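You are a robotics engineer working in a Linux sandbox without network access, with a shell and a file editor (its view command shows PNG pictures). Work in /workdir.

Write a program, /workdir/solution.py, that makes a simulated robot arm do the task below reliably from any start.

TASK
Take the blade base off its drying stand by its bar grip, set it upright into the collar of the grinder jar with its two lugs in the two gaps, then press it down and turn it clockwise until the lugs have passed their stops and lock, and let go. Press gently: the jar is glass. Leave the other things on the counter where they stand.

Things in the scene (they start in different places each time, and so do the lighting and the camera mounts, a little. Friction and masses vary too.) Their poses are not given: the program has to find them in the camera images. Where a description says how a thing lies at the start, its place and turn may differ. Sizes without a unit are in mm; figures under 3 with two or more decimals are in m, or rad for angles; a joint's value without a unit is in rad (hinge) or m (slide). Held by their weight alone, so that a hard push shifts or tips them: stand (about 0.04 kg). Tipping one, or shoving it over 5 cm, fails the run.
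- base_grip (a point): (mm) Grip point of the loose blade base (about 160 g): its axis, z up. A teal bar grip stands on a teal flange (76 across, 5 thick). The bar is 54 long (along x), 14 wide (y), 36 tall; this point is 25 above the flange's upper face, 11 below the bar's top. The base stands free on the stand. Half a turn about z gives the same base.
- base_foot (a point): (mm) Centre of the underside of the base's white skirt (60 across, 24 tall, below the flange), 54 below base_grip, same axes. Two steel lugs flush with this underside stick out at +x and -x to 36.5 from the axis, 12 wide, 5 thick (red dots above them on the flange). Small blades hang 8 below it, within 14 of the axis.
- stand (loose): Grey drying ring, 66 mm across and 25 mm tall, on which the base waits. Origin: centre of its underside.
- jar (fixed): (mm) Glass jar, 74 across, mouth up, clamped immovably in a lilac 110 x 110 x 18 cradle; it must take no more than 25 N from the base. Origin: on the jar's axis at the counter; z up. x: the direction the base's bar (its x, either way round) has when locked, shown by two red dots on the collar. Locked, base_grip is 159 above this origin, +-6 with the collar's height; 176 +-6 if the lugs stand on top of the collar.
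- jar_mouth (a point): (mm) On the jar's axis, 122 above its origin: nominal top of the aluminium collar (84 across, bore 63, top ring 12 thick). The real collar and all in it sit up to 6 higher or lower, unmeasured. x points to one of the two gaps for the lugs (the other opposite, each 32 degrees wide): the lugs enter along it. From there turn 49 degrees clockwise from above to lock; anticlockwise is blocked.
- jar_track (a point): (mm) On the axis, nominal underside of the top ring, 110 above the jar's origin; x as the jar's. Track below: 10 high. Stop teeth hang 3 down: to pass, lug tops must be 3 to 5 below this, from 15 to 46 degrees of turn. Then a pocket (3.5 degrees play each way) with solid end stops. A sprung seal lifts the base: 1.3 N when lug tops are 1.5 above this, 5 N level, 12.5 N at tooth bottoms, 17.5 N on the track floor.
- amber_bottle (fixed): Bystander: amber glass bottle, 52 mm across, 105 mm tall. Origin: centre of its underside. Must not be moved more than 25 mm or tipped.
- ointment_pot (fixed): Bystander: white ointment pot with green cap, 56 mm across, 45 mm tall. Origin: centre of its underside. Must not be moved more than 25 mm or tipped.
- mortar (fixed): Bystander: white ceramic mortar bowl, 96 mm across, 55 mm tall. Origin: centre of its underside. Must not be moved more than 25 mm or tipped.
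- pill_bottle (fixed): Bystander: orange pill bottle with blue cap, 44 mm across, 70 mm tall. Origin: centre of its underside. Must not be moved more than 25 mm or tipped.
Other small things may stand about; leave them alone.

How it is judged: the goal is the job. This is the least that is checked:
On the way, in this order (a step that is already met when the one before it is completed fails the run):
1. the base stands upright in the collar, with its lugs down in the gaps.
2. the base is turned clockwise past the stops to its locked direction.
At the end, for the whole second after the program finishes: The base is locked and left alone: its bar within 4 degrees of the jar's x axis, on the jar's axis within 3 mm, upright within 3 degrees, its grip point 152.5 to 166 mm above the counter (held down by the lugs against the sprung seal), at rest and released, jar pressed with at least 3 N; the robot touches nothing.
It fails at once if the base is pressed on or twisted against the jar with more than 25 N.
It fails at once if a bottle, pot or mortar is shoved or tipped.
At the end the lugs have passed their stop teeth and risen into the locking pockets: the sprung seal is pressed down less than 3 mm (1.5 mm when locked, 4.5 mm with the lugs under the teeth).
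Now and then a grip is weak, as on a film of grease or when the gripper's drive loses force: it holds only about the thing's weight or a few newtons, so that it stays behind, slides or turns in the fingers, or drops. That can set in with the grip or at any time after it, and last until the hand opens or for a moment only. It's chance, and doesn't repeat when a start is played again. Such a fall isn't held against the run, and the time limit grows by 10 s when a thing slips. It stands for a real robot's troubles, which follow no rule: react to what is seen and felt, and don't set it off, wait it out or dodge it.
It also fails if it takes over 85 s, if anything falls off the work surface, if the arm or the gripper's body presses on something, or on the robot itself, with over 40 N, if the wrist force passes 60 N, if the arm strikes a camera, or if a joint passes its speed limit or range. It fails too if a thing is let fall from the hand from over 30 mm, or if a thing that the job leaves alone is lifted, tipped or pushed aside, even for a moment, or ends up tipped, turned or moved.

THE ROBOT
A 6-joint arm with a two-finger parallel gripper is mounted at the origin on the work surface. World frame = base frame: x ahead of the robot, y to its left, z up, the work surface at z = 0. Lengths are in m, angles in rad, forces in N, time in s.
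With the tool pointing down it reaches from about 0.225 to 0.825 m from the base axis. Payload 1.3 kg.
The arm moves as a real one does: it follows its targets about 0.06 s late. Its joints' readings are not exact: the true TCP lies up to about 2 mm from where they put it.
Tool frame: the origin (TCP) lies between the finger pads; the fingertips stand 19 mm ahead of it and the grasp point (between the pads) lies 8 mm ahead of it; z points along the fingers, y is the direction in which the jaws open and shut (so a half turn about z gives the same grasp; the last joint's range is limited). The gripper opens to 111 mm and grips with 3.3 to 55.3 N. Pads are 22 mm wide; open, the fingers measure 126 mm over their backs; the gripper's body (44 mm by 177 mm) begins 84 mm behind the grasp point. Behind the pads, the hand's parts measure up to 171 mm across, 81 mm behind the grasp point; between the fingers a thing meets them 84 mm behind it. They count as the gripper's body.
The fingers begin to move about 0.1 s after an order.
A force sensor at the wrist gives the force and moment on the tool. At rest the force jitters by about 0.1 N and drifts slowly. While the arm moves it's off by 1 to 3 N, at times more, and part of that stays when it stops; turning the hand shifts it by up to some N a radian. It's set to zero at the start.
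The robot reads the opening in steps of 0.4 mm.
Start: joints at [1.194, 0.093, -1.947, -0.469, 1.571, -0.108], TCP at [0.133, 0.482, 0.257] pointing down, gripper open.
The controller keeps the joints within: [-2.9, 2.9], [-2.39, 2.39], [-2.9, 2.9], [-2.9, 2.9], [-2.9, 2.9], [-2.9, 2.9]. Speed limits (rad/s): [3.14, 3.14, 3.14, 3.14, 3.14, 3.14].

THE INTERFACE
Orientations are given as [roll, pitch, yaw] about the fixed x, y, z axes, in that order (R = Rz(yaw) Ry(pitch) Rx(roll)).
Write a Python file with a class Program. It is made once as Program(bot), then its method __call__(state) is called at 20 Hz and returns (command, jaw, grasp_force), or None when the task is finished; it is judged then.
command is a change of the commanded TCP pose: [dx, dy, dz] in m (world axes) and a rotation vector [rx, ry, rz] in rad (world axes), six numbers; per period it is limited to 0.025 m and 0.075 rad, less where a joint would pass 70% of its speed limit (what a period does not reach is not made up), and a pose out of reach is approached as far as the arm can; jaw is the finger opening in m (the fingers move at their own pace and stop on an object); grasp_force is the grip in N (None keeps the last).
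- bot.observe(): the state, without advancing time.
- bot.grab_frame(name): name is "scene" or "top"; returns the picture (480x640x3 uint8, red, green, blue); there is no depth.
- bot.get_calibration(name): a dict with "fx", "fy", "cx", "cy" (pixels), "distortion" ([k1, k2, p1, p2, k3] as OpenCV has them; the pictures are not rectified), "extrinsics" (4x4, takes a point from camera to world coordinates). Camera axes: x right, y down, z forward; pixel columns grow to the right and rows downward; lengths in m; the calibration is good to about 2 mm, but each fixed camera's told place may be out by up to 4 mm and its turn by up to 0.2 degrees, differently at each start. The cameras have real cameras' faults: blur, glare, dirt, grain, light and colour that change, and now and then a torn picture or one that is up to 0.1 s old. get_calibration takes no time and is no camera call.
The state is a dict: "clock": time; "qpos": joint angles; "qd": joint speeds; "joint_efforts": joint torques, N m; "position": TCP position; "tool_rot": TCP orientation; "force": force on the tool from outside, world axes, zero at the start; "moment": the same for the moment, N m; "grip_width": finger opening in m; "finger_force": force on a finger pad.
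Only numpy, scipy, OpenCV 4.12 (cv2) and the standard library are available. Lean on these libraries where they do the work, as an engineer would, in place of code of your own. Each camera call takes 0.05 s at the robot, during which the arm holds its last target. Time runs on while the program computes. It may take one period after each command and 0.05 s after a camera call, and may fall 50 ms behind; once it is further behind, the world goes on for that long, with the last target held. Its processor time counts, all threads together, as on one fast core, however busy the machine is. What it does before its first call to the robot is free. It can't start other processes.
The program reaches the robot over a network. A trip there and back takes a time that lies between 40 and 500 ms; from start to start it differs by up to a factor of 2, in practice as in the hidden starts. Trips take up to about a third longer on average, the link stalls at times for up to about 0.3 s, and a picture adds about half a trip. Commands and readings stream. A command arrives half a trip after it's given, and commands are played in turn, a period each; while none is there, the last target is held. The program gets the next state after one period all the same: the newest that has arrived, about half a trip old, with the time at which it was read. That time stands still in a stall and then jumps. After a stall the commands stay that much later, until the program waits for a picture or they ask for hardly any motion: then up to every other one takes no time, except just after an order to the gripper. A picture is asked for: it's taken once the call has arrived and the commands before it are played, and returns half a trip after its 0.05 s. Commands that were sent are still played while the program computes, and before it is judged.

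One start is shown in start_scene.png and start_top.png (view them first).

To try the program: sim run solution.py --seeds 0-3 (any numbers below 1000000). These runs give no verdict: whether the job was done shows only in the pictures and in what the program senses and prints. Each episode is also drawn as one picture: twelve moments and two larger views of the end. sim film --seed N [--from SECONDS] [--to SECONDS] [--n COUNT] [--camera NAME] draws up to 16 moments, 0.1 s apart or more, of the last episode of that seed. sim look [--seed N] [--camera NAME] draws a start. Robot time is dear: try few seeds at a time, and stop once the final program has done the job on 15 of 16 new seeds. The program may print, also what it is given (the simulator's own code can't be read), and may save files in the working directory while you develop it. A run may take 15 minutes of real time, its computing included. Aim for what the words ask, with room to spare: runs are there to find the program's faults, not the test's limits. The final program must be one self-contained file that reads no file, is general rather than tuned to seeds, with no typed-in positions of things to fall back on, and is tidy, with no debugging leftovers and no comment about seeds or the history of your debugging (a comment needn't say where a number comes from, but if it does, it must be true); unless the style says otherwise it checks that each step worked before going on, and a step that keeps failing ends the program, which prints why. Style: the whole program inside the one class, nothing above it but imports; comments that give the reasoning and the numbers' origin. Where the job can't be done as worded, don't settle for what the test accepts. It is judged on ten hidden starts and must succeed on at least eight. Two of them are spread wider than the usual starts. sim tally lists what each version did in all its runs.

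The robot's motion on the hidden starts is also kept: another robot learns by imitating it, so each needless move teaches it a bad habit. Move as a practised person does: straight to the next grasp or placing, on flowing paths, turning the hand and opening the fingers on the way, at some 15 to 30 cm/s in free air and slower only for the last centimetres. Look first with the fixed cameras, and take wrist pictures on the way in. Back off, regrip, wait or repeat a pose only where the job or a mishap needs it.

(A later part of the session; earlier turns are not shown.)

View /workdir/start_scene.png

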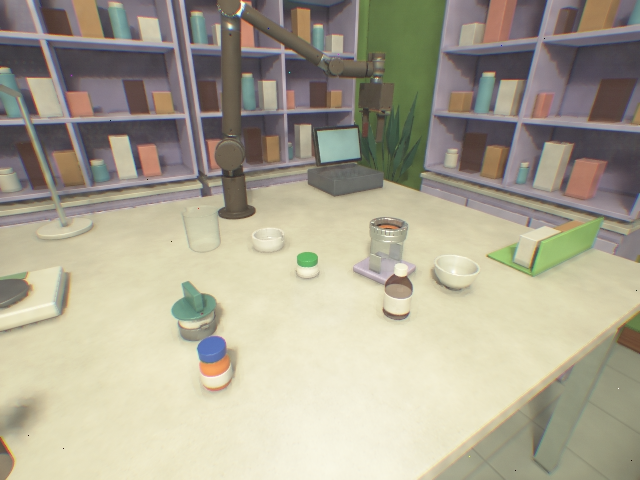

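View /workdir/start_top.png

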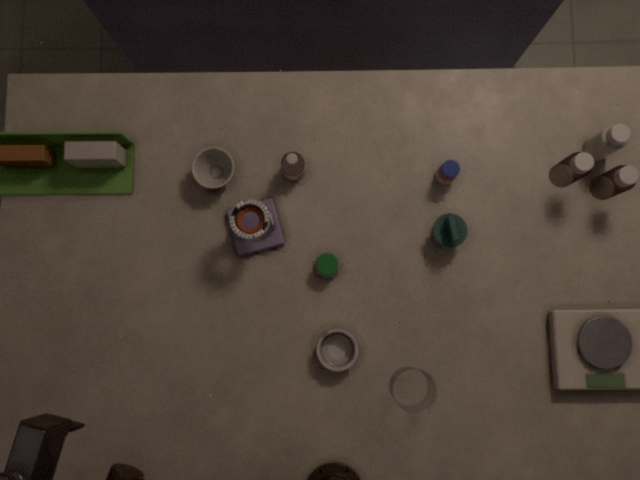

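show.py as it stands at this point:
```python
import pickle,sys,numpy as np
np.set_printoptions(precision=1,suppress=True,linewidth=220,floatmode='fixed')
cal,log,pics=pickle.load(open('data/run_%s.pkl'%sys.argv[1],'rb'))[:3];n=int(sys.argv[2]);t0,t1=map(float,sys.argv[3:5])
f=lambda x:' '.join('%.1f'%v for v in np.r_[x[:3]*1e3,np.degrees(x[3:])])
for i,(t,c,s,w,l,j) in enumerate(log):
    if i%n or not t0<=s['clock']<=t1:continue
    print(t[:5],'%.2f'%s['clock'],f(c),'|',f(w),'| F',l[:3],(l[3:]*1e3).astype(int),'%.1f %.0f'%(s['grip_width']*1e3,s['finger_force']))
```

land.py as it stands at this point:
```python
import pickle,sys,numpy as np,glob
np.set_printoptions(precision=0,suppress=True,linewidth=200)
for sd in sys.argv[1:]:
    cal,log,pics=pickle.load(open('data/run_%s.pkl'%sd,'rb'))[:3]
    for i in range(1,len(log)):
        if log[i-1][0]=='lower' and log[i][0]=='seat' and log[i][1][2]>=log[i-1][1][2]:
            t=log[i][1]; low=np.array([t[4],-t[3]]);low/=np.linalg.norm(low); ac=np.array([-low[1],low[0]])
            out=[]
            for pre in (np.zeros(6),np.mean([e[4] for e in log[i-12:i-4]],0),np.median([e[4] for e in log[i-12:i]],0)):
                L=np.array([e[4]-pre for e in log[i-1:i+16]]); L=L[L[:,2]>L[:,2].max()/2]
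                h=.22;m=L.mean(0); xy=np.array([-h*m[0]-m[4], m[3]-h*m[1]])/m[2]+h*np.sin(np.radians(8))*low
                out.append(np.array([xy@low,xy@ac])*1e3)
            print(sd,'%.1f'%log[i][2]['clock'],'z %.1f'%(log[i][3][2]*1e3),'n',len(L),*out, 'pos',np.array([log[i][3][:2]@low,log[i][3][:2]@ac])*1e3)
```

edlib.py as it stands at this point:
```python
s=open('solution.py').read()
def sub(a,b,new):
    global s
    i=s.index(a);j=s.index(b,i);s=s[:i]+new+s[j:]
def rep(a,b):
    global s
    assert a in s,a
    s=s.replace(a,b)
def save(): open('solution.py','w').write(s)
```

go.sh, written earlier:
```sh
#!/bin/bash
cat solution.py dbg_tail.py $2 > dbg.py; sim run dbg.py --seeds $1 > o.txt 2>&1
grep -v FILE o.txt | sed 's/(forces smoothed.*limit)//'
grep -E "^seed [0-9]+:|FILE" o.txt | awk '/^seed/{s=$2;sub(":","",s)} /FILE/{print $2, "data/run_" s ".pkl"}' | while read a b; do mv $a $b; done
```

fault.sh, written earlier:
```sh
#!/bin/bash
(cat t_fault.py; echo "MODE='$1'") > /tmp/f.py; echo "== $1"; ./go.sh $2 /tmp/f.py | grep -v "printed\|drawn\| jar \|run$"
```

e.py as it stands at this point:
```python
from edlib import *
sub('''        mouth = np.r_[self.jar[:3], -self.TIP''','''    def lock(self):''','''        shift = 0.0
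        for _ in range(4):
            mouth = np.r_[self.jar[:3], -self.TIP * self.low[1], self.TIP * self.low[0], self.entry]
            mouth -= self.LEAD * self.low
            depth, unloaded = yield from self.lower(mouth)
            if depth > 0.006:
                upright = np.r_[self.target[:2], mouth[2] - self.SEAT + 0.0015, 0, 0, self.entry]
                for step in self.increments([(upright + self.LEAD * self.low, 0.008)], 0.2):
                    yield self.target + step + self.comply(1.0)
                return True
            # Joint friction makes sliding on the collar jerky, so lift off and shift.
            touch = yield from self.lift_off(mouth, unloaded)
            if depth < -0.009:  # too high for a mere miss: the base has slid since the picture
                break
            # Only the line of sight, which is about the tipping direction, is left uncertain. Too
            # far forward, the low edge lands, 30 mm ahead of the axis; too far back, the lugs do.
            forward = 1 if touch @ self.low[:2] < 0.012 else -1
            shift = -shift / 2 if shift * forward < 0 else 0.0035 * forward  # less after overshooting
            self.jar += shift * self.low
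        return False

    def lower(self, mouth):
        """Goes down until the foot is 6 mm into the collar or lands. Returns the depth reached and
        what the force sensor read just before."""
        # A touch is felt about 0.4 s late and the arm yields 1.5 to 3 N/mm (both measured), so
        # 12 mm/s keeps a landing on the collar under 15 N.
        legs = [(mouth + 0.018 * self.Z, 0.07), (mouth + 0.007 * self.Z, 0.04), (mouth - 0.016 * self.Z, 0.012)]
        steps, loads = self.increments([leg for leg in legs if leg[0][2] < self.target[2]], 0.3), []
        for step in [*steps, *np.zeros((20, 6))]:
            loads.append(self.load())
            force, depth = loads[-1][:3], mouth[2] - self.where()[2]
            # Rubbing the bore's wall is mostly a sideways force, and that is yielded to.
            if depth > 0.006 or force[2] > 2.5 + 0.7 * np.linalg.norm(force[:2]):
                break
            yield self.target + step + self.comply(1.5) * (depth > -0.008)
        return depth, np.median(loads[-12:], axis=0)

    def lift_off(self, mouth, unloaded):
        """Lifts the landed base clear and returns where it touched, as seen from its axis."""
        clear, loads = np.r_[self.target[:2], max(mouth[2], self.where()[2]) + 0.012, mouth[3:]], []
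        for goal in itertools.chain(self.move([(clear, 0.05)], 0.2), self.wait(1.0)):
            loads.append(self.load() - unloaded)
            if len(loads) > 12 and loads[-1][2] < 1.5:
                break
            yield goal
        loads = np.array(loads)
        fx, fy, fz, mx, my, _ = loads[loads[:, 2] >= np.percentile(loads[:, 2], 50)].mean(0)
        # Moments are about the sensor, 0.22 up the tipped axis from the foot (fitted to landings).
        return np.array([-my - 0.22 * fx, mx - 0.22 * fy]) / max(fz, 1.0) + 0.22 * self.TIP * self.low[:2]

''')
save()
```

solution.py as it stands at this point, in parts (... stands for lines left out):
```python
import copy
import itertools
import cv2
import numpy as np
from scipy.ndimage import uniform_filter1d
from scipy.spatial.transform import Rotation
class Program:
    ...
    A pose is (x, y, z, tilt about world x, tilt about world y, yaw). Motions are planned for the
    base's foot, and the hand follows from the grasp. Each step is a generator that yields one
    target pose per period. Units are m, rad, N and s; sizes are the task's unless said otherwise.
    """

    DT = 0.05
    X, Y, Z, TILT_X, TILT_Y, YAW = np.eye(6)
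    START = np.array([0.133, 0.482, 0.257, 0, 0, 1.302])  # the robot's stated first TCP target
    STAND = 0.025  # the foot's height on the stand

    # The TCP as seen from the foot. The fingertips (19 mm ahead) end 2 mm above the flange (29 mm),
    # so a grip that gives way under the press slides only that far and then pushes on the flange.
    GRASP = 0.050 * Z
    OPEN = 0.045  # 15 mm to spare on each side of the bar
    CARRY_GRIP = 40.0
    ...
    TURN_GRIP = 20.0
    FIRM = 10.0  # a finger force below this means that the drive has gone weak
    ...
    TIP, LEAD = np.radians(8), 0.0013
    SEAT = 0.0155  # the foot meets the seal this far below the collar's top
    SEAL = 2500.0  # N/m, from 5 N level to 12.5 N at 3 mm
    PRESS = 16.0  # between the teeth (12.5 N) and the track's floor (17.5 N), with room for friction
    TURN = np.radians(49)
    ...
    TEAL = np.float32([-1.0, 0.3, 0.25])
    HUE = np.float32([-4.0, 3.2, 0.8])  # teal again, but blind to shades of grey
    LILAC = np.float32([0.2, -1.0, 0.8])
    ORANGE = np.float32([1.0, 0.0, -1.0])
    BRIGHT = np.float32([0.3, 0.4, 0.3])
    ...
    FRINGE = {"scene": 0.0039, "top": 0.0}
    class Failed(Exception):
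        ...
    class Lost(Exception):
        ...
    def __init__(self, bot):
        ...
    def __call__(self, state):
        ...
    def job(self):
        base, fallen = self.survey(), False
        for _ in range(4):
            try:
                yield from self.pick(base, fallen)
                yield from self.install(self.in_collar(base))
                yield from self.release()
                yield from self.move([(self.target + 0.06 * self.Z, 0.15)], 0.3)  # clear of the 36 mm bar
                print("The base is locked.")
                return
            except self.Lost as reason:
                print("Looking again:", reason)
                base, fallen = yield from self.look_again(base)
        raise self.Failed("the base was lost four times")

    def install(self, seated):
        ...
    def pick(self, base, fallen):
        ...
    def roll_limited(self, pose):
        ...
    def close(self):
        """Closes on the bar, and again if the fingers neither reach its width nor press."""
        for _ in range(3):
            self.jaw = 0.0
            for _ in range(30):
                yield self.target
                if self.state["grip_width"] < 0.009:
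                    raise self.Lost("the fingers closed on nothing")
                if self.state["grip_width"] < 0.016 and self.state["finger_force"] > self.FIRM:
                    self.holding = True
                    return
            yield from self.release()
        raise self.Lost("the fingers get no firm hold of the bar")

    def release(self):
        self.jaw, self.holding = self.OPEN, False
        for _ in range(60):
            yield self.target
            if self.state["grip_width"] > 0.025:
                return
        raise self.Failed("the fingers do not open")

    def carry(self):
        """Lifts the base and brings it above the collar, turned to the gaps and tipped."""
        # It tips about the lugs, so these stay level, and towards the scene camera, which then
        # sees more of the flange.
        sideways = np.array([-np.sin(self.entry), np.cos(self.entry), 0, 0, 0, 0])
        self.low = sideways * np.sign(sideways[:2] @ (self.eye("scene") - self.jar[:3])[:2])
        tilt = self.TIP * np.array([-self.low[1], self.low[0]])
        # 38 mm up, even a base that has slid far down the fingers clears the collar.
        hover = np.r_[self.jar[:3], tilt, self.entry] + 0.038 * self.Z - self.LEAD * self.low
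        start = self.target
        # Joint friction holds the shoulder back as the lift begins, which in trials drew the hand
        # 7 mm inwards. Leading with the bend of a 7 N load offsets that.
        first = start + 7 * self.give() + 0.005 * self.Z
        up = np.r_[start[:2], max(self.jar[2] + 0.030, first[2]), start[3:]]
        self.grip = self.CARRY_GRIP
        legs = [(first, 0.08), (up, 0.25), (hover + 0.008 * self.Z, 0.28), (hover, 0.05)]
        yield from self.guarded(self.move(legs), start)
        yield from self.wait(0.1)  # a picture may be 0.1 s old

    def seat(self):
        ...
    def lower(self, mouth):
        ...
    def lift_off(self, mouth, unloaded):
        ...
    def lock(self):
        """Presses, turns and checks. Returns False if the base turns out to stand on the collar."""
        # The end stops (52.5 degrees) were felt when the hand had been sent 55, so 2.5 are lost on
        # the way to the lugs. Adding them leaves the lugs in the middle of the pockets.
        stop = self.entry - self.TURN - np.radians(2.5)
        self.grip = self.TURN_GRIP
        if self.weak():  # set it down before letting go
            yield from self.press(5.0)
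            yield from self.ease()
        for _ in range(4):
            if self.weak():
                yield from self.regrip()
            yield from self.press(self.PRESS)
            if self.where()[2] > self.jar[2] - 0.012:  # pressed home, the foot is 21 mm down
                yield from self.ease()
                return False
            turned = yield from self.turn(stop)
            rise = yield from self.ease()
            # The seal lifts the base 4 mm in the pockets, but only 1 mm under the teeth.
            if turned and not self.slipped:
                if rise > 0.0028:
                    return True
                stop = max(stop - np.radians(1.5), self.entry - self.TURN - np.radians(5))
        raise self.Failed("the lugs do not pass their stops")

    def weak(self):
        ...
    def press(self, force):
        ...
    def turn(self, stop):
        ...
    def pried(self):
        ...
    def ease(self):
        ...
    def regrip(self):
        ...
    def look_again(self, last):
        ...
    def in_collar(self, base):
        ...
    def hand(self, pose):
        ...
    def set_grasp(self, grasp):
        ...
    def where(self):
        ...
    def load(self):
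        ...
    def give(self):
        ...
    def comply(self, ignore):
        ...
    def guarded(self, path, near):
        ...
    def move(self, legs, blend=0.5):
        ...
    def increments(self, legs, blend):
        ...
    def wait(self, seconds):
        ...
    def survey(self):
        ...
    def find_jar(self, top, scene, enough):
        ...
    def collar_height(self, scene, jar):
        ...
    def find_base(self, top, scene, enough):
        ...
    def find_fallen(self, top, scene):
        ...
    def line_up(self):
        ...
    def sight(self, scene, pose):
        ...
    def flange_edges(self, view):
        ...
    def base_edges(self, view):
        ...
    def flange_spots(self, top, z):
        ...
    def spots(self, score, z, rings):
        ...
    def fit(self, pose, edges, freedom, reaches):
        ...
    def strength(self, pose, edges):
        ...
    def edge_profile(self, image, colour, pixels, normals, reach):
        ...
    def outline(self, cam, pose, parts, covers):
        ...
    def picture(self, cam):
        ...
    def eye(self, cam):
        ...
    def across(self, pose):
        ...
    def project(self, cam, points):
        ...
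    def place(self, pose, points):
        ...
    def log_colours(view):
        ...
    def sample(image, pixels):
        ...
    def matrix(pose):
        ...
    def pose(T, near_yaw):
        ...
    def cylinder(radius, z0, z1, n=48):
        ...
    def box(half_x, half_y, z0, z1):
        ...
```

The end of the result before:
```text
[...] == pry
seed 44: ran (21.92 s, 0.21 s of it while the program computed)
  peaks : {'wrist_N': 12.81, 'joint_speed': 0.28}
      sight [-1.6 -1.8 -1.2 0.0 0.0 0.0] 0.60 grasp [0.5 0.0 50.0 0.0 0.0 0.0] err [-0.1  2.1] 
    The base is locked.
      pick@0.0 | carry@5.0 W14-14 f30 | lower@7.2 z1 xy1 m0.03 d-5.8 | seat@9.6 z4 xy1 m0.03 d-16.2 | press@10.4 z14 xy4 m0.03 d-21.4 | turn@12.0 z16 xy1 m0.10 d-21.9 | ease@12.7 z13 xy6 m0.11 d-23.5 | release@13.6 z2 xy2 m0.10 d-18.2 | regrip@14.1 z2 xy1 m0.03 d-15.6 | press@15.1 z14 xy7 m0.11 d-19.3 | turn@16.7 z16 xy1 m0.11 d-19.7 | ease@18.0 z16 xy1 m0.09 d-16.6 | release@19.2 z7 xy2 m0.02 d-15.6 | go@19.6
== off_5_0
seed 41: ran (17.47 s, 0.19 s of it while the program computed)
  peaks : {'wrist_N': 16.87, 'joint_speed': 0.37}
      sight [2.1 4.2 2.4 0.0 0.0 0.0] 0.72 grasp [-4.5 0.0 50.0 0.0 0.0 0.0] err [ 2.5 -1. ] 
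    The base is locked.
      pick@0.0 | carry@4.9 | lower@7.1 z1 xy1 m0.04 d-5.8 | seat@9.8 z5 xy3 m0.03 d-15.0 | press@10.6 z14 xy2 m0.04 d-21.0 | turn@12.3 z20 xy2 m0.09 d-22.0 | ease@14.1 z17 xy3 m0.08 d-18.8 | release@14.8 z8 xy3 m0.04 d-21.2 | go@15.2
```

```bash
cd /workdir && python3 show.py 41 2 12 17
```

```bash
cd /workdir && ./fault.sh drop 23; ./fault.sh slide 42; ./fault.sh weakcarry 43
```

```text
press 12.05 512.7 -109.9 90.9 0.5 1.6 70.5 | 518.5 -110.9 100.8 0.2 0.3 70.6 | F [-0.3 -0.0 12.6] [-10 -60 -13] 13.9 20
press 12.14 512.6 -109.9 90.5 0.5 1.7 70.5 | 518.5 -110.9 100.6 0.2 0.3 70.6 | F [-0.5  0.1 13.0] [-23 -17 -17] 13.9 20
press 12.24 512.4 -109.8 90.2 0.6 1.7 70.5 | 518.6 -110.9 100.4 0.2 0.3 70.6 | F [-1.0  0.2 13.7] [ 35  73 -19] 13.9 20
turn 12.35 512.3 -109.8 90.0 0.6 1.7 70.5 | 518.6 -110.9 100.2 0.1 0.3 70.6 | F [-0.9  0.3 14.1] [ 66 114 -28] 13.9 20
turn 12.45 512.2 -109.8 90.0 0.5 1.7 69.8 | 518.6 -110.9 100.1 0.1 0.3 70.6 | F [-1.3  0.4 14.4] [ 56 168 -27] 13.9 20
turn 12.53 512.1 -109.7 89.9 0.5 1.6 67.6 | 518.6 -110.9 100.0 0.1 0.3 70.6 | F [-1.3  0.4 14.7] [ 78 187 -30] 13.9 20
turn 12.64 512.0 -109.7 89.9 0.5 1.6 64.3 | 518.6 -110.9 99.8 0.1 0.3 70.6 | F [-1.6  0.5 15.0] [101 225 -25] 13.9 20
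turn 12.74 511.9 -109.7 89.9 0.5 1.6 60.7 | 518.6 -110.9 99.8 0.1 0.2 70.6 | F [-1.5  0.2 15.2] [ 70 240  -8] 13.9 20
turn 12.84 511.8 -109.6 89.9 0.5 1.6 57.1 | 518.8 -111.0 99.8 0.0 0.2 69.1 | F [-0.9  0.6 14.5] [ 31 258  68] 13.9 20
turn 12.95 511.7 -109.6 89.9 0.5 1.6 53.5 | 519.2 -111.0 99.7 -0.0 0.1 65.8 | F [-0.8 -0.1 14.4] [ 87 264  69] 13.9 20
turn 13.05 511.6 -109.6 89.9 0.5 1.6 50.0 | 519.6 -111.1 99.7 -0.1 -0.0 62.3 | F [-0.6  0.8 15.5] [ 98 323  77] 13.9 20
turn 13.13 511.6 -109.6 89.9 0.5 1.6 46.4 | 519.8 -111.1 99.6 -0.1 -0.1 59.3 | F [-0.9  0.2 15.8] [ 98 296  80] 13.9 20
turn 13.25 511.5 -109.5 89.9 0.5 1.6 42.8 | 520.0 -111.2 99.5 -0.1 -0.1 55.1 | F [-0.9 -0.0 16.0] [ 83 264  71] 13.9 20
turn 13.35 511.4 -109.5 89.9 0.5 1.6 39.2 | 520.1 -111.2 99.3 -0.1 -0.1 51.6 | F [-0.4 -0.0 16.7] [ 80 256  74] 13.9 20
turn 13.43 511.4 -109.5 89.9 0.6 1.6 35.6 | 520.1 -111.3 99.2 -0.1 -0.1 48.6 | F [-0.6  0.1 16.6] [ 83 249  64] 13.9 20
turn 13.54 511.3 -109.5 90.0 0.6 1.6 32.1 | 520.3 -111.3 99.2 -0.1 -0.1 44.7 | F [-0.8 -0.1 18.0] [ 69 290  87] 13.9 20
turn 13.65 511.2 -109.5 90.1 0.6 1.6 28.5 | 520.5 -111.5 99.2 -0.1 -0.1 40.8 | F [-0.6 -0.1 18.0] [ 62 300  88] 13.9 20
turn 13.75 511.2 -109.4 90.3 0.6 1.7 24.9 | 520.6 -111.7 99.2 -0.1 -0.1 37.2 | F [ 0.0  0.4 18.8] [ 89 319  90] 13.9 20
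turn 13.85 511.1 -109.4 90.6 0.6 1.7 21.7 | 520.8 -111.9 99.2 -0.1 -0.1 33.6 | F [ 0.5 -0.4 18.6] [ 85 324  88] 13.9 20
turn 13.94 511.1 -109.4 90.7 0.6 1.7 19.7 | 520.7 -112.0 99.2 -0.1 -0.1 30.3 | F [ 0.2 -0.7 17.7] [ 46 191  82] 13.9 20
turn 14.03 511.1 -109.4 90.7 0.6 1.7 19.1 | 520.6 -112.1 99.3 -0.1 -0.1 27.0 | F [-0.3 -0.1 16.6] [ 57 174  81] 13.9 20
ease 14.14 512.2 -109.7 92.7 0.6 1.5 19.0 | 520.4 -112.3 99.3 -0.1 -0.1 23.4 | F [ 0.4 -0.1 16.5] [ 56 151  70] 13.9 20
ease 14.24 514.3 -110.5 96.6 0.4 1.1 19.0 | 520.3 -112.3 99.3 -0.0 -0.1 21.0 | F [ 0.3  0.4 16.5] [ 85 147  65] 13.9 20
ease 14.34 516.5 -111.2 100.5 0.3 0.7 19.0 | 520.2 -112.3 99.3 -0.0 -0.0 20.0 | F [ 0.2  0.0 17.0] [ 75 109  54] 13.9 20
ease 14.43 518.0 -111.7 103.2 0.2 0.4 19.0 | 520.2 -112.3 99.5 -0.0 -0.0 19.8 | F [ 1.4 -0.3 15.6] [  -1 -135   55] 13.9 20
ease 14.55 518.9 -112.0 104.5 0.1 0.3 19.0 | 520.0 -112.3 101.0 -0.0 -0.1 19.7 | F [ 3.3 -1.0 11.7] [-148 -552   -3] 13.9 20
ease 14.65 519.6 -112.2 105.2 0.1 0.2 19.0 | 519.4 -112.1 102.0 -0.0 -0.0 19.6 | F [ 3.1 -1.2  9.9] [-120 -429  -31] 13.9 20
ease 14.75 520.1 -112.4 105.8 0.1 0.1 19.0 | 518.1 -111.7 102.5 0.1 0.3 19.6 | F [ 3.2 -0.8  7.9] [-168 -597  -12] 13.9 20
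relea 14.85 520.1 -112.4 105.8 0.1 0.1 19.0 | 518.1 -111.7 102.8 0.1 0.3 19.6 | F [ 2.6 -0.5  7.5] [-130 -474  -40] 13.9 20
relea 14.95 520.1 -112.4 105.8 0.1 0.1 19.0 | 518.1 -111.7 102.9 0.1 0.3 19.6 | F [ 1.9 -0.3  7.4] [ -98 -324  -15] 13.9 20
relea 15.03 520.1 -112.4 105.8 0.1 0.1 19.0 | 518.1 -111.7 103.0 0.1 0.3 19.6 | F [ 1.5 -0.2  7.3] [ -54 -231  -28] 13.9 20
relea 15.13 520.1 -112.4 105.8 0.1 0.1 19.0 | 517.6 -111.4 102.6 0.2 0.5 19.6 | F [ 2.5 -1.3  2.7] [ 36 -11 -30] 14.7 0
go 15.25 520.1 -112.4 106.2 0.1 0.1 19.0 | 517.4 -108.0 101.4 0.9 0.5 19.1 | F [1.3 0.2 2.3] [ 76  -4 -19] 28.6 0
go 15.35 520.1 -112.4 111.6 0.1 0.1 19.0 | 517.0 -108.1 101.1 0.8 0.6 19.0 | F [ 0.2 -0.1  1.7] [38 51 -7] 42.1 0
go 15.45 520.1 -112.4 124.5 0.1 0.1 19.0 | 515.6 -112.4 101.2 0.3 0.8 18.8 | F [0.6 0.7 1.0] [ 68 121 -18] 44.8 0
go 15.55 520.1 -112.4 139.5 0.1 0.1 19.0 | 517.3 -113.6 103.5 0.5 0.4 18.6 | F [0.4 0.0 1.0] [ 61  98 -21] 44.8 0
go 15.65 520.1 -112.4 154.1 0.1 0.1 19.0 | 517.0 -115.1 108.0 0.4 0.5 18.5 | F [ 0.2 -0.9  0.5] [ 60 105 -22] 45.2 0
go 15.74 520.1 -112.4 163.6 0.1 0.1 19.0 | 517.4 -116.0 119.0 0.2 0.4 18.5 | F [-1.0 -0.8  0.5] [ 72 121 -12] 45.2 0
go 15.85 520.1 -112.4 165.8 0.1 0.1 19.0 | 518.3 -116.0 136.1 0.1 0.2 18.5 | F [0.4 0.9 1.1] [ 79 105  -9] 45.2 0
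go 15.95 520.1 -112.4 165.8 0.1 0.1 19.0 | 518.5 -116.0 151.1 0.1 0.2 18.5 | F [-0.9 -0.3  1.2] [ 74 139 -14] 45.2 0
```

```text
== drop
seed 23: ran (29.19 s, 1.12 s of it while the program computed)
  peaks : {'wrist_N': 13.12, 'joint_speed': 0.46}
    Looking again: the base slipped out of the fingers
      fallen [537.1 86.4 -1.0 0.5 0.3 -56.1] [0.86, 0.86, 0.86, 0.85, 0.87, 0.87]
      sight [-2.1 0.2 -11.5 0.0 0.0 0.0] 0.68 grasp [-0.0 0.0 58.7 0.0 0.0 0.0] err [1.  0.9] slipped
    The base is locked.
      pick@0.0 | carry@4.6 W14-15 f0 | look_again@6.3 | release@6.5 z2 xy1 m0.02 d44.4 | look_again@6.7 | pick@9.4 | carry@14.2 | lower@16.8 z1 xy1 m0.02 d-5.7 | seat@19.2 z5 xy1 m0.03 d-13.6 | release@20.0 z4 xy1 m0.01 d-15.8 | regrip@20.4 z2 xy1 m0.03 d-15.9 | press@21.7 z14 xy2 m0.04 d-24.3 | turn@23.5 z16 xy2 m0.12 d-24.7 | ease@25.3 z15 xy1 m0.10 d-21.6 | release@26.7 z7 xy3 m0.05 d-20.4 | go@27.1
== slide
seed 42: ran (19.52 s, 0.19 s of it while the program computed)
  peaks : {'wrist_N': 13.29, 'joint_speed': 0.22}
      sight [-1.4 1.0 -11.7 0.0 0.0 0.0] 0.75 grasp [-0.5 0.0 58.8 0.0 0.0 0.0] err [0.  0.1] slipped
    The base is locked.
      pick@0.0 | carry@4.2 W14-14 f0 | lower@6.9 z1 xy2 m0.02 d-5.6 | seat@9.3 z6 xy4 m0.04 d-14.2 | ease@10.2 z5 xy2 m0.02 d-14.9 | release@10.4 z4 xy1 m0.02 d-13.4 | regrip@10.8 z2 xy1 m0.04 d-16.0 | press@12.3 z14 xy2 m0.04 d-21.0 | turn@13.8 z16 xy1 m0.08 d-21.6 | ease@15.6 z16 xy3 m0.08 d-18.4 | release@16.9 z7 xy1 m0.03 d-17.2 | go@17.3
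== weakcarry
seed 43: ran (30.55 s, 0.28 s of it while the program computed)
  peaks : {'wrist_N': 12.8, 'joint_speed': 0.28}
      sight [0.4 0.2 1.8 0.0 0.0 0.0] 0.62 grasp [-1.0 0.0 50.0 0.0 0.0 0.0] err [-0.1  0.6] 
      sight [4.9 6.2 4.7 12.9 -4.3 0.0] 0.63 grasp [2.5 0.0 50.0 0.0 13.5 0.0] err [0.6 0.9] slipped
    The base is locked.
      pick@0.0 | carry@4.9 W14-14 f3 | lower@7.4 z2 xy1 m0.02 d-0.8 | seat@9.5 z5 xy5 m0.11 d1.2 W14-17 f3 | lower@10.1 z4 xy3 m0.04 d2.9 | seat@11.1 z6 xy4 m0.14 d7.9 W14-14 f3 | lower@11.7 z2 xy1 m0.06 d-0.2 | seat@13.0 z6 xy5 m0.14 d4.9 W14-14 f3 | lower@13.6 z3 xy2 m0.05 d-0.6 | seat@14.8 z7 xy5 m0.12 d5.8 W14-14 f3 | carry@15.4 W14-14 f3 | lower@16.3 z1 xy3 m0.06 d-5.4 | seat@18.7 z2 xy4 m0.08 d-12.8 W14-14 f3 | press@19.6 z3 xy2 m0.06 d-18.2 W14-14 f3 | ease@21.4 z6 xy1 m0.06 d-19.1 | release@22.2 z4 xy1 m0.02 d-17.3 | regrip@22.6 z2 xy1 m0.02 d-15.5 | press@23.8 z14 xy1 m0.03 d-20.6 | turn@25.4 z16 xy1 m0.10 d-20.8 | ease@27.2 z15 xy3 m0.10 d-17.8 | release@28.0 z6 xy5 m0.09 d-18.0 | go@28.4
```

```bash
cd /workdir && python3 show.py 43 3 7 12; python3 land.py 43
```

```text
carry 7.13 423.5 104.9 159.3 2.6 7.6 71.1 | 420.4 103.4 160.5 3.6 7.9 70.3 | F [0.9 3.1 1.3] [530  -9 -85] 13.9 3
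carry 7.28 423.5 104.9 158.8 2.6 7.6 71.1 | 419.1 106.5 159.9 2.4 7.9 71.5 | F [-0.4  0.4  0.2] [  0 -43  -4] 13.9 3
lower 7.43 423.9 105.9 158.6 2.6 7.6 71.1 | 422.9 106.7 159.1 2.5 7.6 71.3 | F [0.0 0.0 0.0] [0 0 0] 13.9 3
lower 7.91 423.8 105.8 153.3 2.6 7.6 71.1 | 423.5 106.0 159.2 2.6 7.6 71.1 | F [ 0.1 -0.3 -0.2] [-7 40 -4] 13.9 3
lower 8.06 423.5 105.6 143.2 2.6 7.6 71.1 | 425.2 106.0 158.8 2.6 7.4 71.1 | F [-0.5 -0.3  0.1] [ 0 44  0] 13.9 3
lower 8.21 423.4 105.6 135.2 2.6 7.6 71.1 | 427.4 106.1 153.0 2.6 7.1 71.1 | F [ 0.5 -0.3  0.3] [22  1  9] 13.9 3
lower 8.36 423.4 105.6 129.5 2.6 7.6 71.1 | 424.6 105.7 141.0 2.6 7.4 71.1 | F [-0.9  0.2 -0.5] [0 4 6] 13.9 3
lower 8.52 423.4 105.6 126.4 2.6 7.6 71.1 | 423.9 105.6 133.3 2.6 7.5 71.1 | F [-0.0 -0.4 -0.5] [-11   0  -3] 13.9 3
lower 8.66 423.4 105.6 124.6 2.6 7.6 71.1 | 423.4 105.6 128.5 2.6 7.6 71.1 | F [-0.5 -0.1 -0.1] [ 4 -6 -4] 13.9 3
lower 8.79 423.4 105.6 122.8 2.6 7.6 71.1 | 423.5 105.6 126.5 2.6 7.5 71.1 | F [-0.4 -0.1 -0.2] [  5 -10  10] 13.9 3
lower 8.95 423.4 105.6 121.0 2.6 7.6 71.1 | 423.4 105.6 124.5 2.6 7.5 71.1 | F [-0.2  0.0 -0.0] [ 9 30 10] 13.9 3
lower 9.12 423.4 105.6 119.2 2.6 7.6 71.1 | 423.3 105.6 122.5 2.6 7.6 71.1 | F [-0.0  0.0  0.1] [3 3 0] 13.9 3
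lower 9.27 423.4 105.6 117.4 2.6 7.6 71.1 | 423.3 105.6 120.6 2.6 7.6 71.1 | F [ 0.2  0.0 -0.1] [10 36 -7] 13.9 3
lower 9.36 423.4 105.6 115.6 2.6 7.6 71.1 | 423.7 105.5 119.9 2.6 7.5 71.1 | F [-0.1 -0.5  1.1] [-35  41  -3] 13.9 3
seat 9.57 423.4 105.6 119.3 2.6 7.6 71.1 | 425.2 105.6 119.4 2.6 7.2 71.1 | F [-0.4 -0.5  5.2] [-13 256  13] 13.9 3
seat 9.71 423.4 105.6 126.8 2.6 7.6 71.1 | 424.7 102.7 116.8 2.7 7.4 70.7 | F [ 1.8 -0.3  1.4] [  39 -291   11] 13.9 3
seat 9.86 423.4 105.6 132.5 2.6 7.6 71.1 | 423.4 101.0 116.8 2.5 7.8 70.4 | F [ 5.0 -1.7  1.1] [-174 -880   -7] 14.7 3
seat 10.01 423.4 105.6 132.8 2.6 7.6 71.1 | 419.5 103.2 122.0 2.6 8.4 70.7 | F [ 2.0 -1.3 -0.5] [ -31 -394   -2] 16.6 3
lower 10.16 424.2 105.2 131.5 2.6 7.6 71.1 | 420.2 106.3 129.5 2.7 8.1 70.9 | F [-0.1  0.3  0.7] [33 35  4] 13.9 3
lower 10.31 426.4 104.5 127.8 2.6 7.6 71.1 | 421.2 107.3 131.3 2.6 7.9 71.2 | F [-0.0 -0.2 -0.5] [2 8 8] 13.9 3
lower 10.47 426.7 104.4 125.7 2.6 7.6 71.1 | 423.5 107.4 132.0 2.6 7.5 71.4 | F [ 0.3 -0.9  0.2] [26 24 -1] 13.9 3
lower 10.62 426.7 104.4 123.9 2.6 7.6 71.1 | 426.1 106.5 129.4 2.6 7.4 71.4 | F [ 0.1 -0.5 -0.1] [14 16 14] 13.9 3
lower 10.77 426.7 104.4 122.1 2.6 7.6 71.1 | 428.0 105.7 127.8 2.6 7.3 71.3 | F [-0.1 -0.5 -0.5] [12 10 14] 13.9 3
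lower 10.91 426.7 104.4 120.3 2.6 7.6 71.1 | 429.5 105.1 126.5 2.6 7.2 71.2 | F [ 0.4 -0.2  0.1] [ 13 -22  23] 13.9 3
lower 11.06 426.7 104.4 118.5 2.6 7.6 71.1 | 428.3 104.7 123.7 2.6 7.3 71.1 | F [-1.7 -0.6  3.5] [-22 546  40] 13.9 3
seat 11.21 426.7 104.4 122.2 2.6 7.6 71.1 | 427.9 103.9 121.8 2.5 7.3 71.5 | F [-3.8 -1.5  6.3] [-173  914   74] 13.9 3
seat 11.36 426.7 104.4 129.7 2.6 7.6 71.1 | 426.9 102.0 119.4 2.6 7.6 71.1 | F [-3.6 -1.4  3.5] [-12 807  94] 13.9 3
seat 11.50 426.7 104.4 135.2 2.6 7.6 71.1 | 423.6 101.8 119.2 2.5 8.3 71.0 | F [ 0.8 -0.4 -1.1] [ -35 -293   64] 14.3 3
seat 11.66 426.7 104.4 135.4 2.6 7.6 71.1 | 424.4 102.5 128.7 2.6 8.1 70.9 | F [ 0.8 -0.9  0.4] [-17   3  27] 13.9 3
lower 11.80 426.4 104.5 133.9 2.6 7.6 71.1 | 425.8 103.5 134.2 2.6 7.8 71.0 | F [-0.6 -0.6  0.1] [34 -2  6] 13.9 3
lower 11.96 425.4 104.9 129.0 2.6 7.6 71.1 | 425.7 104.2 134.7 2.6 7.7 71.1 | F [-0.2 -0.2 -0.4] [-2  9 13] 13.9 3
43 9.5 z 119.6 n 4 [-2.  5.] [10. -3.] [ 8. -6.] pos [368. 237.]
43 11.1 z 123.4 n 7 [ 5. 34.] [23. 12.] [21. 13.] pos [371. 237.]
43 13.0 z 120.2 n 6 [-0. 25.] [ 4. 14.] [ 4. 10.] pos [368. 237.]
43 14.8 z 119.9 n 5 [10. 20.] [ 6. 12.] [ 7. 10.] pos [369. 237.]
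```

```bash
cd /workdir && cat > e.py <<'E'
from edlib import *
sub('''            touch = yield from self.lift_off''','''        return False

    def lower''','''            touch, lowest = yield from self.lift_off(mouth, unloaded)
            if depth < -0.009:  # too high for a mere miss: the base has slid since the picture
                break
            if mouth[2] - lowest[2] > depth + 0.002:  # it found the way in just as the lift began
                self.jar[:2] += (lowest - mouth)[:2]
                continue
            # Only the line of sight, which is about the tipping direction, is left uncertain. Too
            # far forward, the low edge lands, 30 mm ahead of the axis; too far back, the lugs do.
            forward = 1 if touch @ self.low[:2] < 0.012 else -1
            shift = -shift / 2 if shift * forward < 0 else 0.0035 * forward  # less after overshooting
            self.jar += shift * self.low
''')
sub('''    def lift_off''','''    def lock(self):''','''    def lift_off(self, mouth, unloaded):
        """Lifts the landed base clear. Returns where it touched, as seen from its axis, and the
        lowest pose it reached."""
        lowest, loads = self.where(), []
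        clear = np.r_[self.target[:2], max(mouth[2], lowest[2]) + 0.012, mouth[3:]]
        for goal in itertools.chain(self.move([(clear, 0.05)], 0.2), self.wait(1.0)):
            loads.append(self.load() - unloaded)
            lowest = min(lowest, self.where(), key=lambda pose: pose[2])
            if len(loads) > 12 and loads[-1][2] < 1.5:
                break
            yield goal
        loads = np.array(loads)
        fx, fy, fz, mx, my, _ = loads[loads[:, 2] >= np.median(loads[:, 2])].mean(0)
        # Moments are about the sensor, 0.22 up the tipped axis from the foot (fitted to landings).
        from_sensor = np.array([-my - 0.22 * fx, mx - 0.22 * fy]) / max(fz, 1.0)
        return from_sensor + 0.22 * self.TIP * self.low[:2], lowest

''')
save()
E
python3 e.py; ./fault.sh weakcarry 43; ./fault.sh off_0_4 46; ./fault.sh droplow 47
```

```text
== weakcarry
seed 43: ran (21.68 s, 0.18 s of it while the program computed)
  peaks : {'wrist_N': 12.88, 'joint_speed': 0.28}
      sight [0.4 0.2 1.5 0.0 0.0 0.0] 0.66 grasp [-0.5 0.0 50.0 0.0 0.0 0.0] err [-0.4  0.3] 
    The base is locked.
      pick@0.0 | carry@5.0 W14-14 f3 | lower@7.5 z2 xy1 m0.03 d-1.0 | seat@9.5 z6 xy5 m0.10 d1.4 W14-17 f3 | lower@10.1 z1 xy3 m0.05 d-5.8 | seat@11.8 z4 xy2 m0.05 d-15.2 W14-15 f3 | release@12.6 z3 xy3 m0.03 d-15.8 | regrip@13.0 z1 xy1 m0.03 d-15.2 | press@13.9 z14 xy4 m0.02 d-20.2 | turn@15.5 z14 xy6 m0.09 d-24.7 W14-14 f16 | ease@17.3 z14 xy2 m0.08 d-21.7 | release@18.8 z5 xy8 m0.12 d-18.6 | go@19.4
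== off_0_4
seed 46: ran (17.0 s, 0.17 s of it while the program computed)
  peaks : {'wrist_N': 14.48, 'joint_speed': 0.4}
      sight [-0.1 0.3 -0.9 0.0 0.0 0.0] 0.77 grasp [-3.0 0.0 50.0 0.0 0.0 0.0] err [2.  2.2] 
    The base is locked.
      pick@0.0 | carry@4.5 | lower@7.1 z2 xy2 m0.06 d-5.6 | seat@9.6 z6 xy5 m0.13 d-15.4 | press@10.4 z14 xy5 m0.05 d-20.3 | turn@12.0 z17 xy1 m0.12 d-21.4 | ease@13.8 z17 xy5 m0.12 d-18.2 | release@14.4 z7 xy5 m0.06 d-20.2 | go@14.8
== droplow
seed 47: ran (21.62 s, 1.15 s of it while the program computed)
  peaks : {'wrist_N': 13.24, 'joint_speed': 0.3}
      sight [-0.9 -1.5 -1.7 0.0 0.0 0.0] 0.57 grasp [3.0 0.0 50.0 0.0 0.0 0.0] err [-2.  -0.3] 
    Looking again: the base slipped out of the fingers
      fallen [547.9 -68.0 106.1 -0.0 -0.6 40.1] [0.53, 0.74, 0.46, 0.74, 0.75, 0.49]
    The base is locked.
      pick@0.0 | carry@4.1 | lower@6.3 z2 xy1 m0.02 d18.2 | seat@7.4 z11 xy3 m0.07 d11.8 W12-15 f0 | look_again@7.8 | release@8.0 z3 xy2 m0.05 d20.8 | look_again@8.3 | pick@10.6 | press@14.7 z14 xy2 m0.02 d-22.0 | turn@16.1 z16 xy2 m0.12 d-22.8 | ease@17.8 z15 xy2 m0.11 d-19.6 | release@19.1 z7 xy3 m0.03 d-20.5 | go@19.4
```

```bash
cd /workdir && python3 - <<'E'
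import pickle,numpy as np,glob
np.set_printoptions(precision=4,suppress=True,linewidth=200)
for s in (40,41,42,43,44,45,46,47,48,23):
    cal,log,pics=pickle.load(open('data/run_%s.pkl'%s,'rb'))[:3]
    st=log[0][2]; print(s,st['position'],st['tool_rot'],st['qpos'],st['clock'])
E
```

```text
40 [0.1312 0.4785 0.2475] [-3.1363  0.0269  1.3014] [ 1.1937  0.1039 -1.9538 -0.4596  1.5732 -0.1076] 0.0
41 [0.1312 0.4785 0.2475] [-3.1363  0.0269  1.3014] [ 1.1937  0.1039 -1.9538 -0.4596  1.5732 -0.1076] 0.0
42 [0.1312 0.4785 0.2475] [-3.1363  0.0269  1.3014] [ 1.1937  0.1039 -1.9538 -0.4596  1.5732 -0.1076] 0.0
43 [0.1312 0.4785 0.2475] [-3.1363  0.0269  1.3014] [ 1.1937  0.1039 -1.9538 -0.4596  1.5732 -0.1076] 0.0
44 [0.1312 0.4785 0.2475] [-3.1363  0.0269  1.3014] [ 1.1937  0.1039 -1.9538 -0.4596  1.5732 -0.1076] 0.0
45 [0.1312 0.4785 0.2475] [-3.1363  0.0269  1.3014] [ 1.1937  0.1039 -1.9538 -0.4596  1.5732 -0.1076] 0.0
46 [0.1312 0.4785 0.2475] [-3.1363  0.0269  1.3014] [ 1.1937  0.1039 -1.9538 -0.4596  1.5732 -0.1076] 0.0
47 [0.1312 0.4785 0.2475] [-3.1363  0.0269  1.3014] [ 1.1937  0.1039 -1.9538 -0.4596  1.5732 -0.1076] 0.0
48 [0.1312 0.4785 0.2475] [-3.1363  0.0269  1.3014] [ 1.1937  0.1039 -1.9538 -0.4596  1.5732 -0.1076] 0.0
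23 [0.1312 0.4785 0.2475] [-3.1363  0.0269  1.3014] [ 1.1937  0.1039 -1.9538 -0.4596  1.5732 -0.1076] 0.0
```

```bash
cd /workdir && cat > e.py <<'E'
from edlib import *
rep('''    START = np.array([0.133, 0.482, 0.257, 0, 0, 1.302])  # the robot's stated first TCP target
''','''    # Commands add up from the robot's stated start; the first readings sag 10 mm below it.
    START = np.array([0.133, 0.482, 0.257, 0, 0, 1.302])
''')
rep('''                yield from self.release()
                yield from self.move([(self.target + 0.06 * self.Z, 0.15)], 0.3)  # clear of the 36 mm bar
''','''                yield from self.withdraw()
''')
rep('''    def carry(self):''','''    def withdraw(self):
        yield from self.release()
        yield from self.move([(self.target + 0.06 * self.Z, 0.15)], 0.3)  # clear of the 36 mm bar

    def carry(self):''')
rep('''        raise self.Failed("the lugs do not pass their stops")''','''        yield from self.withdraw()
        raise self.Failed("the lugs do not pass their stops")''')
save()
E
python3 e.py; ./go.sh 200-203 | grep -v "printed\|run$"
```

```text
seed 200: ran (16.75 s, 0.18 s of it while the program computed)
  peaks : {'wrist_N': 15.94, 'joint_speed': 0.29}
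      jar [588.7 -88.7 118.0 0.0 0.0 -4.2] base [521.7 204.3 25.0 0.0 0.0 22.1] q [0.97, 0.86] [0.91, 0.99] n 2 bias [-1.2  0.8]
      sight [0.3 0.5 0.2 0.0 0.0 0.0] 0.61 grasp [-3.0 0.0 50.0 0.0 0.0 0.0] err [2.  1.5] 
    The base is locked.
      pick@0.0 | carry@3.9 W14-14 f31 | lower@6.3 z1 xy1 m0.03 d-5.5 | seat@8.7 z4 xy1 m0.03 d-16.3 | press@9.6 z14 xy6 m0.03 d-22.5 | turn@11.1 z19 xy1 m0.14 d-23.8 | ease@12.9 z18 xy3 m0.12 d-20.6 | release@14.1 z9 xy2 m0.03 d-21.3 | go@14.5
seed 201: ran (18.5 s, 0.19 s of it while the program computed)
  peaks : {'wrist_N': 14.4, 'joint_speed': 0.27}
      jar [586.5 151.2 119.0 0.0 0.0 12.2] base [564.2 -259.5 25.0 0.0 0.0 -1.1] q [0.9, 0.66] [0.72, 1.0] n 2 bias [-0.4  1.2]
      sight [1.2 1.6 -1.0 0.0 0.0 0.0] 0.65 grasp [-1.0 0.0 50.0 0.0 0.0 0.0] err [ 0.  -1.3] 
    The base is locked.
      pick@0.0 | carry@5.1 W14-14 f29 | lower@7.9 z1 xy1 m0.02 d-5.8 | seat@10.4 z3 xy1 m0.02 d-14.5 | press@11.3 z14 xy1 m0.03 d-20.9 | turn@13.1 z17 xy1 m0.09 d-21.9 | ease@14.9 z17 xy1 m0.10 d-18.7 | release@15.9 z8 xy4 m0.06 d-20.9 | go@16.3
seed 202: ran (16.8 s, 0.2 s of it while the program computed)
  peaks : {'wrist_N': 13.09, 'joint_speed': 0.54}
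      jar [619.2 -144.6 122.8 0.0 0.0 16.3] base [613.4 63.9 25.0 0.0 0.0 11.1] q [0.85, 0.59] [0.81, 0.82] n 2 bias [-2.2  2.5]
      sight [-1.3 -2.0 -3.1 0.0 0.0 0.0] 0.65 grasp [-0.0 0.0 50.1 0.0 0.0 0.0] err [0.  2.3] 
    The base is locked.
      pick@0.0 | carry@4.6 | lower@6.7 z1 xy2 m0.04 d-4.8 | seat@9.2 z7 xy7 m0.02 d-15.9 | press@10.0 z14 xy6 m0.02 d-20.4 | turn@11.7 z15 xy1 m0.08 d-21.2 | ease@13.5 z15 xy5 m0.07 d-18.1 | release@14.2 z6 xy4 m0.01 d-19.8 | go@14.6
seed 203: ran (19.93 s, 0.18 s of it while the program computed)
  peaks : {'wrist_N': 15.31, 'joint_speed': 0.24}
      jar [591.4 115.1 125.5 0.0 0.0 -2.0] base [602.7 -115.3 25.0 0.0 0.0 1.7] q [0.97, 0.74] [0.88, 0.87] n 2 bias [-0.6  0.1]
      sight [0.4 0.6 -0.8 0.0 0.0 0.0] 0.59 grasp [-0.5 0.0 50.0 0.0 0.0 0.0] err [-0.  -0.2] 
    The base is locked.
      pick@0.0 | carry@5.1 | lower@7.3 z2 xy1 m0.02 d-0.4 | seat@9.5 z8 xy10 m0.27 d-0.9 | lower@10.2 z0 xy2 m0.06 d-5.9 | seat@12.0 z6 xy3 m0.09 d-14.9 | press@12.9 z14 xy5 m0.03 d-20.5 | turn@14.3 z18 xy2 m0.09 d-21.7 | ease@16.1 z17 xy4 m0.08 d-18.5 | release@17.2 z9 xy2 m0.02 d-21.2 | go@17.7
seed 200 drawn, picture: /workdir/pics/film_82_200.png
seed 201 drawn, picture: /workdir/pics/film_82_201.png
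seed 202 drawn, picture: /workdir/pics/film_82_202.png
seed 203 drawn, picture: /workdir/pics/film_82_203.png
```

View /workdir/pics/film_82_203.png

```bash
cd /workdir && python3 show.py 203 2 8.8 12.5;  python3 land.py 203
```

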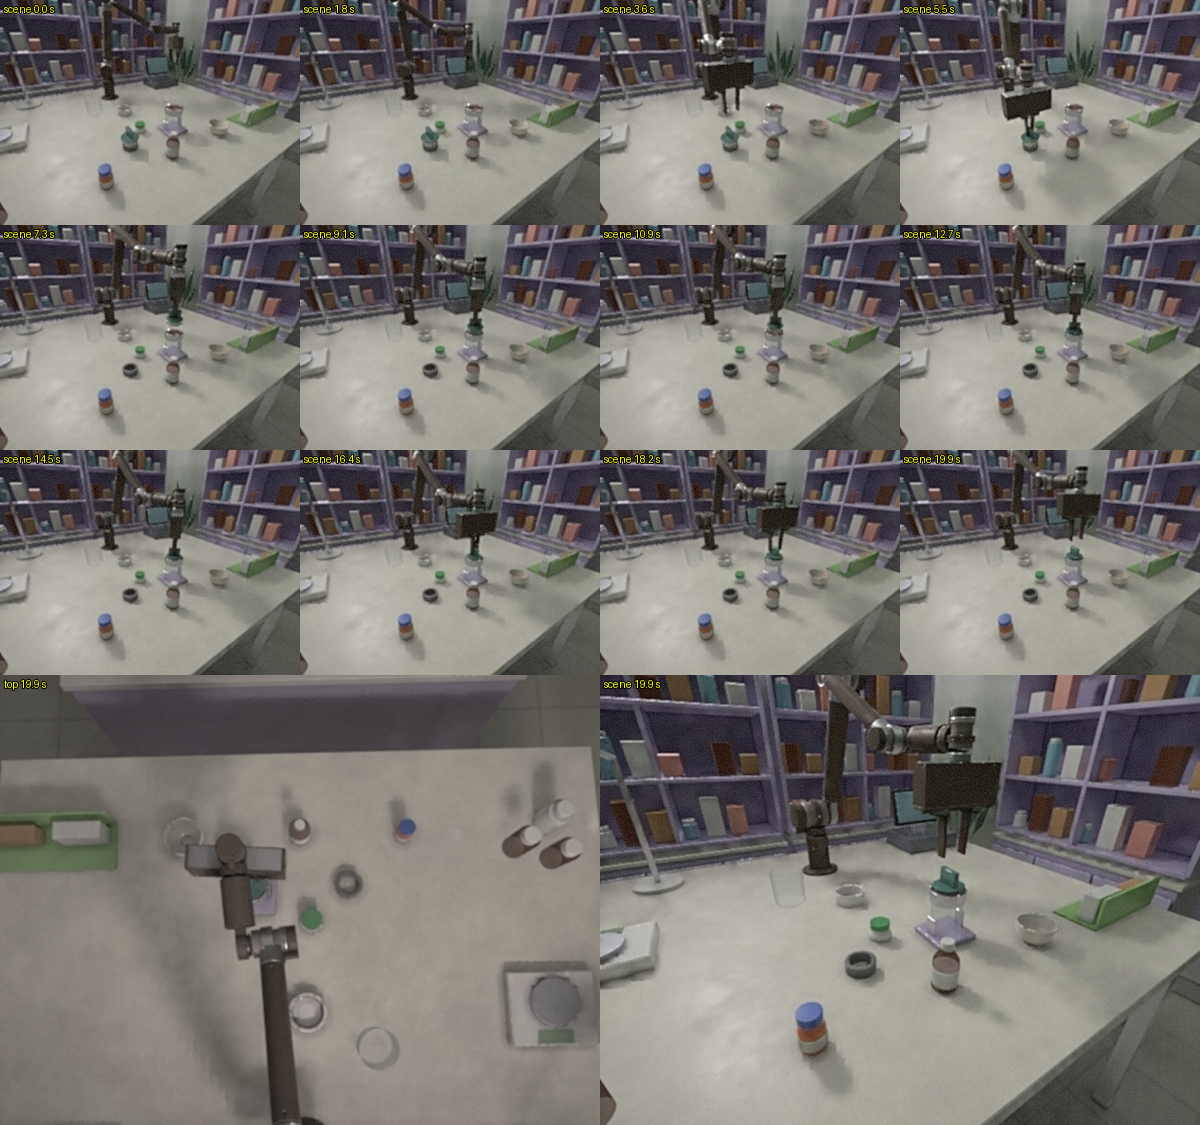

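```text
lower 8.89 590.4 115.7 126.9 5.5 5.9 47.0 | 590.4 116.4 131.2 5.5 5.8 47.1 | F [-0.2 -0.1 -0.3] [-8 -6 -5] 13.9 40
lower 8.99 590.4 115.7 125.7 5.5 5.9 47.0 | 590.3 116.4 130.0 5.5 5.8 47.1 | F [ 0.2  0.1 -0.4] [-13   0 -17] 13.9 40
lower 9.09 590.4 115.7 124.5 5.5 5.9 47.0 | 590.2 116.4 128.7 5.5 5.8 47.1 | F [ 0.1 -0.1 -0.0] [-11   0   2] 13.9 40
lower 9.19 590.4 115.7 123.3 5.5 5.9 47.0 | 590.2 116.4 127.4 5.5 5.8 47.1 | F [-0.0 -0.6 -0.7] [-13   0   5] 13.9 40
lower 9.29 590.4 115.7 122.1 5.5 5.9 47.0 | 590.2 116.4 126.2 5.5 5.9 47.1 | F [ 0.0 -0.2 -0.9] [-7  1 -2] 13.9 40
lower 9.39 590.4 115.7 120.9 5.5 5.9 47.0 | 590.3 116.4 125.2 5.5 5.8 47.1 | F [-0.1  0.0  0.7] [-4 33 -1] 13.9 40
lower 9.47 590.4 115.7 119.7 5.5 5.9 47.0 | 590.9 116.4 125.1 5.5 5.7 47.1 | F [-0.1  0.1  2.2] [ 3 91 -3] 13.9 40
seat 9.58 590.4 115.7 121.3 5.5 5.9 47.0 | 591.8 116.3 124.9 5.5 5.5 47.1 | F [-0.1 -0.4  4.3] [ 15 205   9] 13.9 40
seat 9.69 590.4 115.7 126.0 5.5 5.9 47.0 | 592.5 116.1 124.4 5.6 5.4 47.1 | F [-1.0 -1.1  6.6] [109 253  37] 13.9 40
seat 9.78 590.4 115.7 131.0 5.5 5.9 47.0 | 592.5 116.0 124.0 6.1 5.4 46.9 | F [-1.8 -1.3  8.3] [101 662 154] 13.9 40
seat 9.89 590.4 115.7 135.7 5.5 5.9 47.0 | 592.9 114.7 123.7 6.1 5.4 46.7 | F [ 0.9 -0.7  5.2] [  81 -111  -22] 13.9 40
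seat 9.98 590.4 115.7 137.5 5.5 5.9 47.0 | 590.6 113.1 122.7 5.9 6.0 46.2 | F [ 2.5 -0.7  3.2] [ 114 -322  -36] 13.9 40
seat 10.09 590.4 115.7 137.5 5.5 5.9 47.0 | 590.0 112.8 123.7 5.8 6.3 46.3 | F [ 6.9 -0.2 -1.2] [  172 -1469  -153] 13.9 40
lower 10.19 590.4 115.7 137.4 5.5 5.9 47.0 | 585.7 112.6 125.7 5.5 7.0 46.4 | F [ 0.5  0.3 -0.2] [ 75 -58 -42] 13.9 40
lower 10.29 590.4 114.8 136.2 5.5 5.9 47.0 | 585.3 112.9 128.3 5.0 6.9 46.7 | F [-0.5 -1.2 -0.6] [-86 -17  -2] 13.9 40
lower 10.39 590.4 113.1 133.7 5.5 5.9 47.0 | 587.2 115.0 132.4 5.2 6.5 46.9 | F [ 0.1 -0.7 -0.3] [ 32 -15  -8] 13.9 40
lower 10.49 590.4 112.2 131.7 5.5 5.9 47.0 | 588.1 116.2 134.6 5.2 6.3 47.1 | F [ 0.5  0.0 -0.3] [  5  -8 -20] 13.9 40
lower 10.58 590.4 112.2 130.4 5.5 5.9 47.0 | 588.1 116.4 134.9 5.3 6.2 47.2 | F [ 0.3  0.1 -0.7] [ -6 -13 -11] 13.9 40
lower 10.69 590.4 112.2 129.2 5.5 5.9 47.0 | 590.2 116.5 136.0 5.4 5.8 47.3 | F [ 0.4  0.2 -0.8] [  7 -16  -2] 13.9 40
lower 10.79 590.4 112.2 128.0 5.5 5.9 47.0 | 591.9 115.8 136.6 5.4 5.5 47.4 | F [ 0.5 -0.4 -0.5] [-5 18  2] 13.9 40
lower 10.88 590.4 112.2 126.8 5.5 5.9 47.0 | 592.4 114.6 136.4 5.4 5.3 47.3 | F [ 0.5 -0.3  0.2] [-30 -17 -10] 13.9 40
lower 10.99 590.4 112.2 125.6 5.5 5.9 47.0 | 591.7 113.6 135.0 5.4 5.4 47.2 | F [-0.4 -0.2  0.3] [-21  30   0] 13.9 40
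lower 11.00 590.4 112.2 124.4 5.5 5.9 47.0 | 591.7 113.6 134.9 5.4 5.4 47.2 | F [-0.2 -0.1  0.2] [-25  39  -7] 13.9 40
lower 11.18 590.4 112.2 123.2 5.5 5.9 47.0 | 590.7 112.4 129.9 5.4 5.6 47.1 | F [ 0.0 -0.3  0.1] [-21   9  -5] 13.9 40
lower 11.29 590.4 112.2 122.0 5.5 5.9 47.0 | 590.5 112.1 128.5 5.4 5.7 47.0 | F [ 0.3 -0.1  0.2] [-19  14  -4] 13.9 40
lower 11.39 590.4 112.2 120.8 5.5 5.9 47.0 | 590.6 112.1 127.1 5.5 5.8 47.0 | F [ 0.5  0.1 -0.2] [-30   0 -14] 13.9 40
lower 11.49 590.4 112.2 119.6 5.5 5.9 47.0 | 590.3 112.1 125.2 5.5 5.8 47.0 | F [ 0.3 -0.1 -0.5] [-6 -2 -4] 13.9 40
lower 11.57 590.4 112.2 118.4 5.5 5.9 47.0 | 590.5 112.2 124.3 5.5 5.8 47.0 | F [ 0.5  0.1 -0.5] [  2 -34  -8] 13.9 40
lower 11.69 590.4 112.2 117.2 5.5 5.9 47.0 | 590.8 112.3 123.1 5.5 5.8 47.0 | F [ 0.7  0.1 -0.2] [  36 -152  -28] 13.9 40
lower 11.78 590.4 112.2 116.0 5.5 5.9 47.0 | 591.0 112.1 122.1 5.5 5.7 47.0 | F [ 1.2  0.5 -0.0] [ -13 -261  -32] 13.9 40
lower 11.88 590.4 112.2 114.8 5.5 5.9 47.0 | 591.0 112.0 120.9 5.5 5.7 47.0 | F [1.4 0.3 0.1] [  -9 -301  -35] 13.9 40
lower 11.98 590.5 112.2 113.6 5.5 5.9 47.0 | 591.0 111.9 119.6 5.5 5.7 47.0 | F [1.9 0.1 0.0] [  28 -354  -58] 13.9 40
seat 12.09 590.7 112.1 113.5 5.2 5.6 47.0 | 590.9 111.9 118.3 5.5 5.7 47.0 | F [2.5 0.3 0.2] [  53 -407  -56] 13.9 40
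seat 12.18 591.0 112.0 113.3 4.5 4.8 47.0 | 590.9 111.9 117.2 5.5 5.7 47.0 | F [2.6 0.1 0.2] [  43 -449  -64] 13.9 40
seat 12.28 591.3 111.9 113.0 3.7 4.0 47.0 | 590.9 111.9 116.0 5.5 5.7 47.0 | F [2.5 0.4 0.3] [  49 -512  -62] 13.9 40
seat 12.38 591.7 111.8 112.6 2.9 3.1 47.0 | 590.9 111.8 114.7 5.5 5.8 47.0 | F [2.7 0.1 0.7] [  40 -548  -77] 13.9 40
seat 12.48 592.0 111.7 112.3 2.1 2.3 47.0 | 591.0 111.8 114.2 5.5 5.6 46.9 | F [2.0 0.5 1.7] [ 100 -194  -41] 13.9 40
203 9.5 z 125.0 n 8 [-24.  17.] [-18.  17.] [-21.  19.] pos [353. 488.]
```

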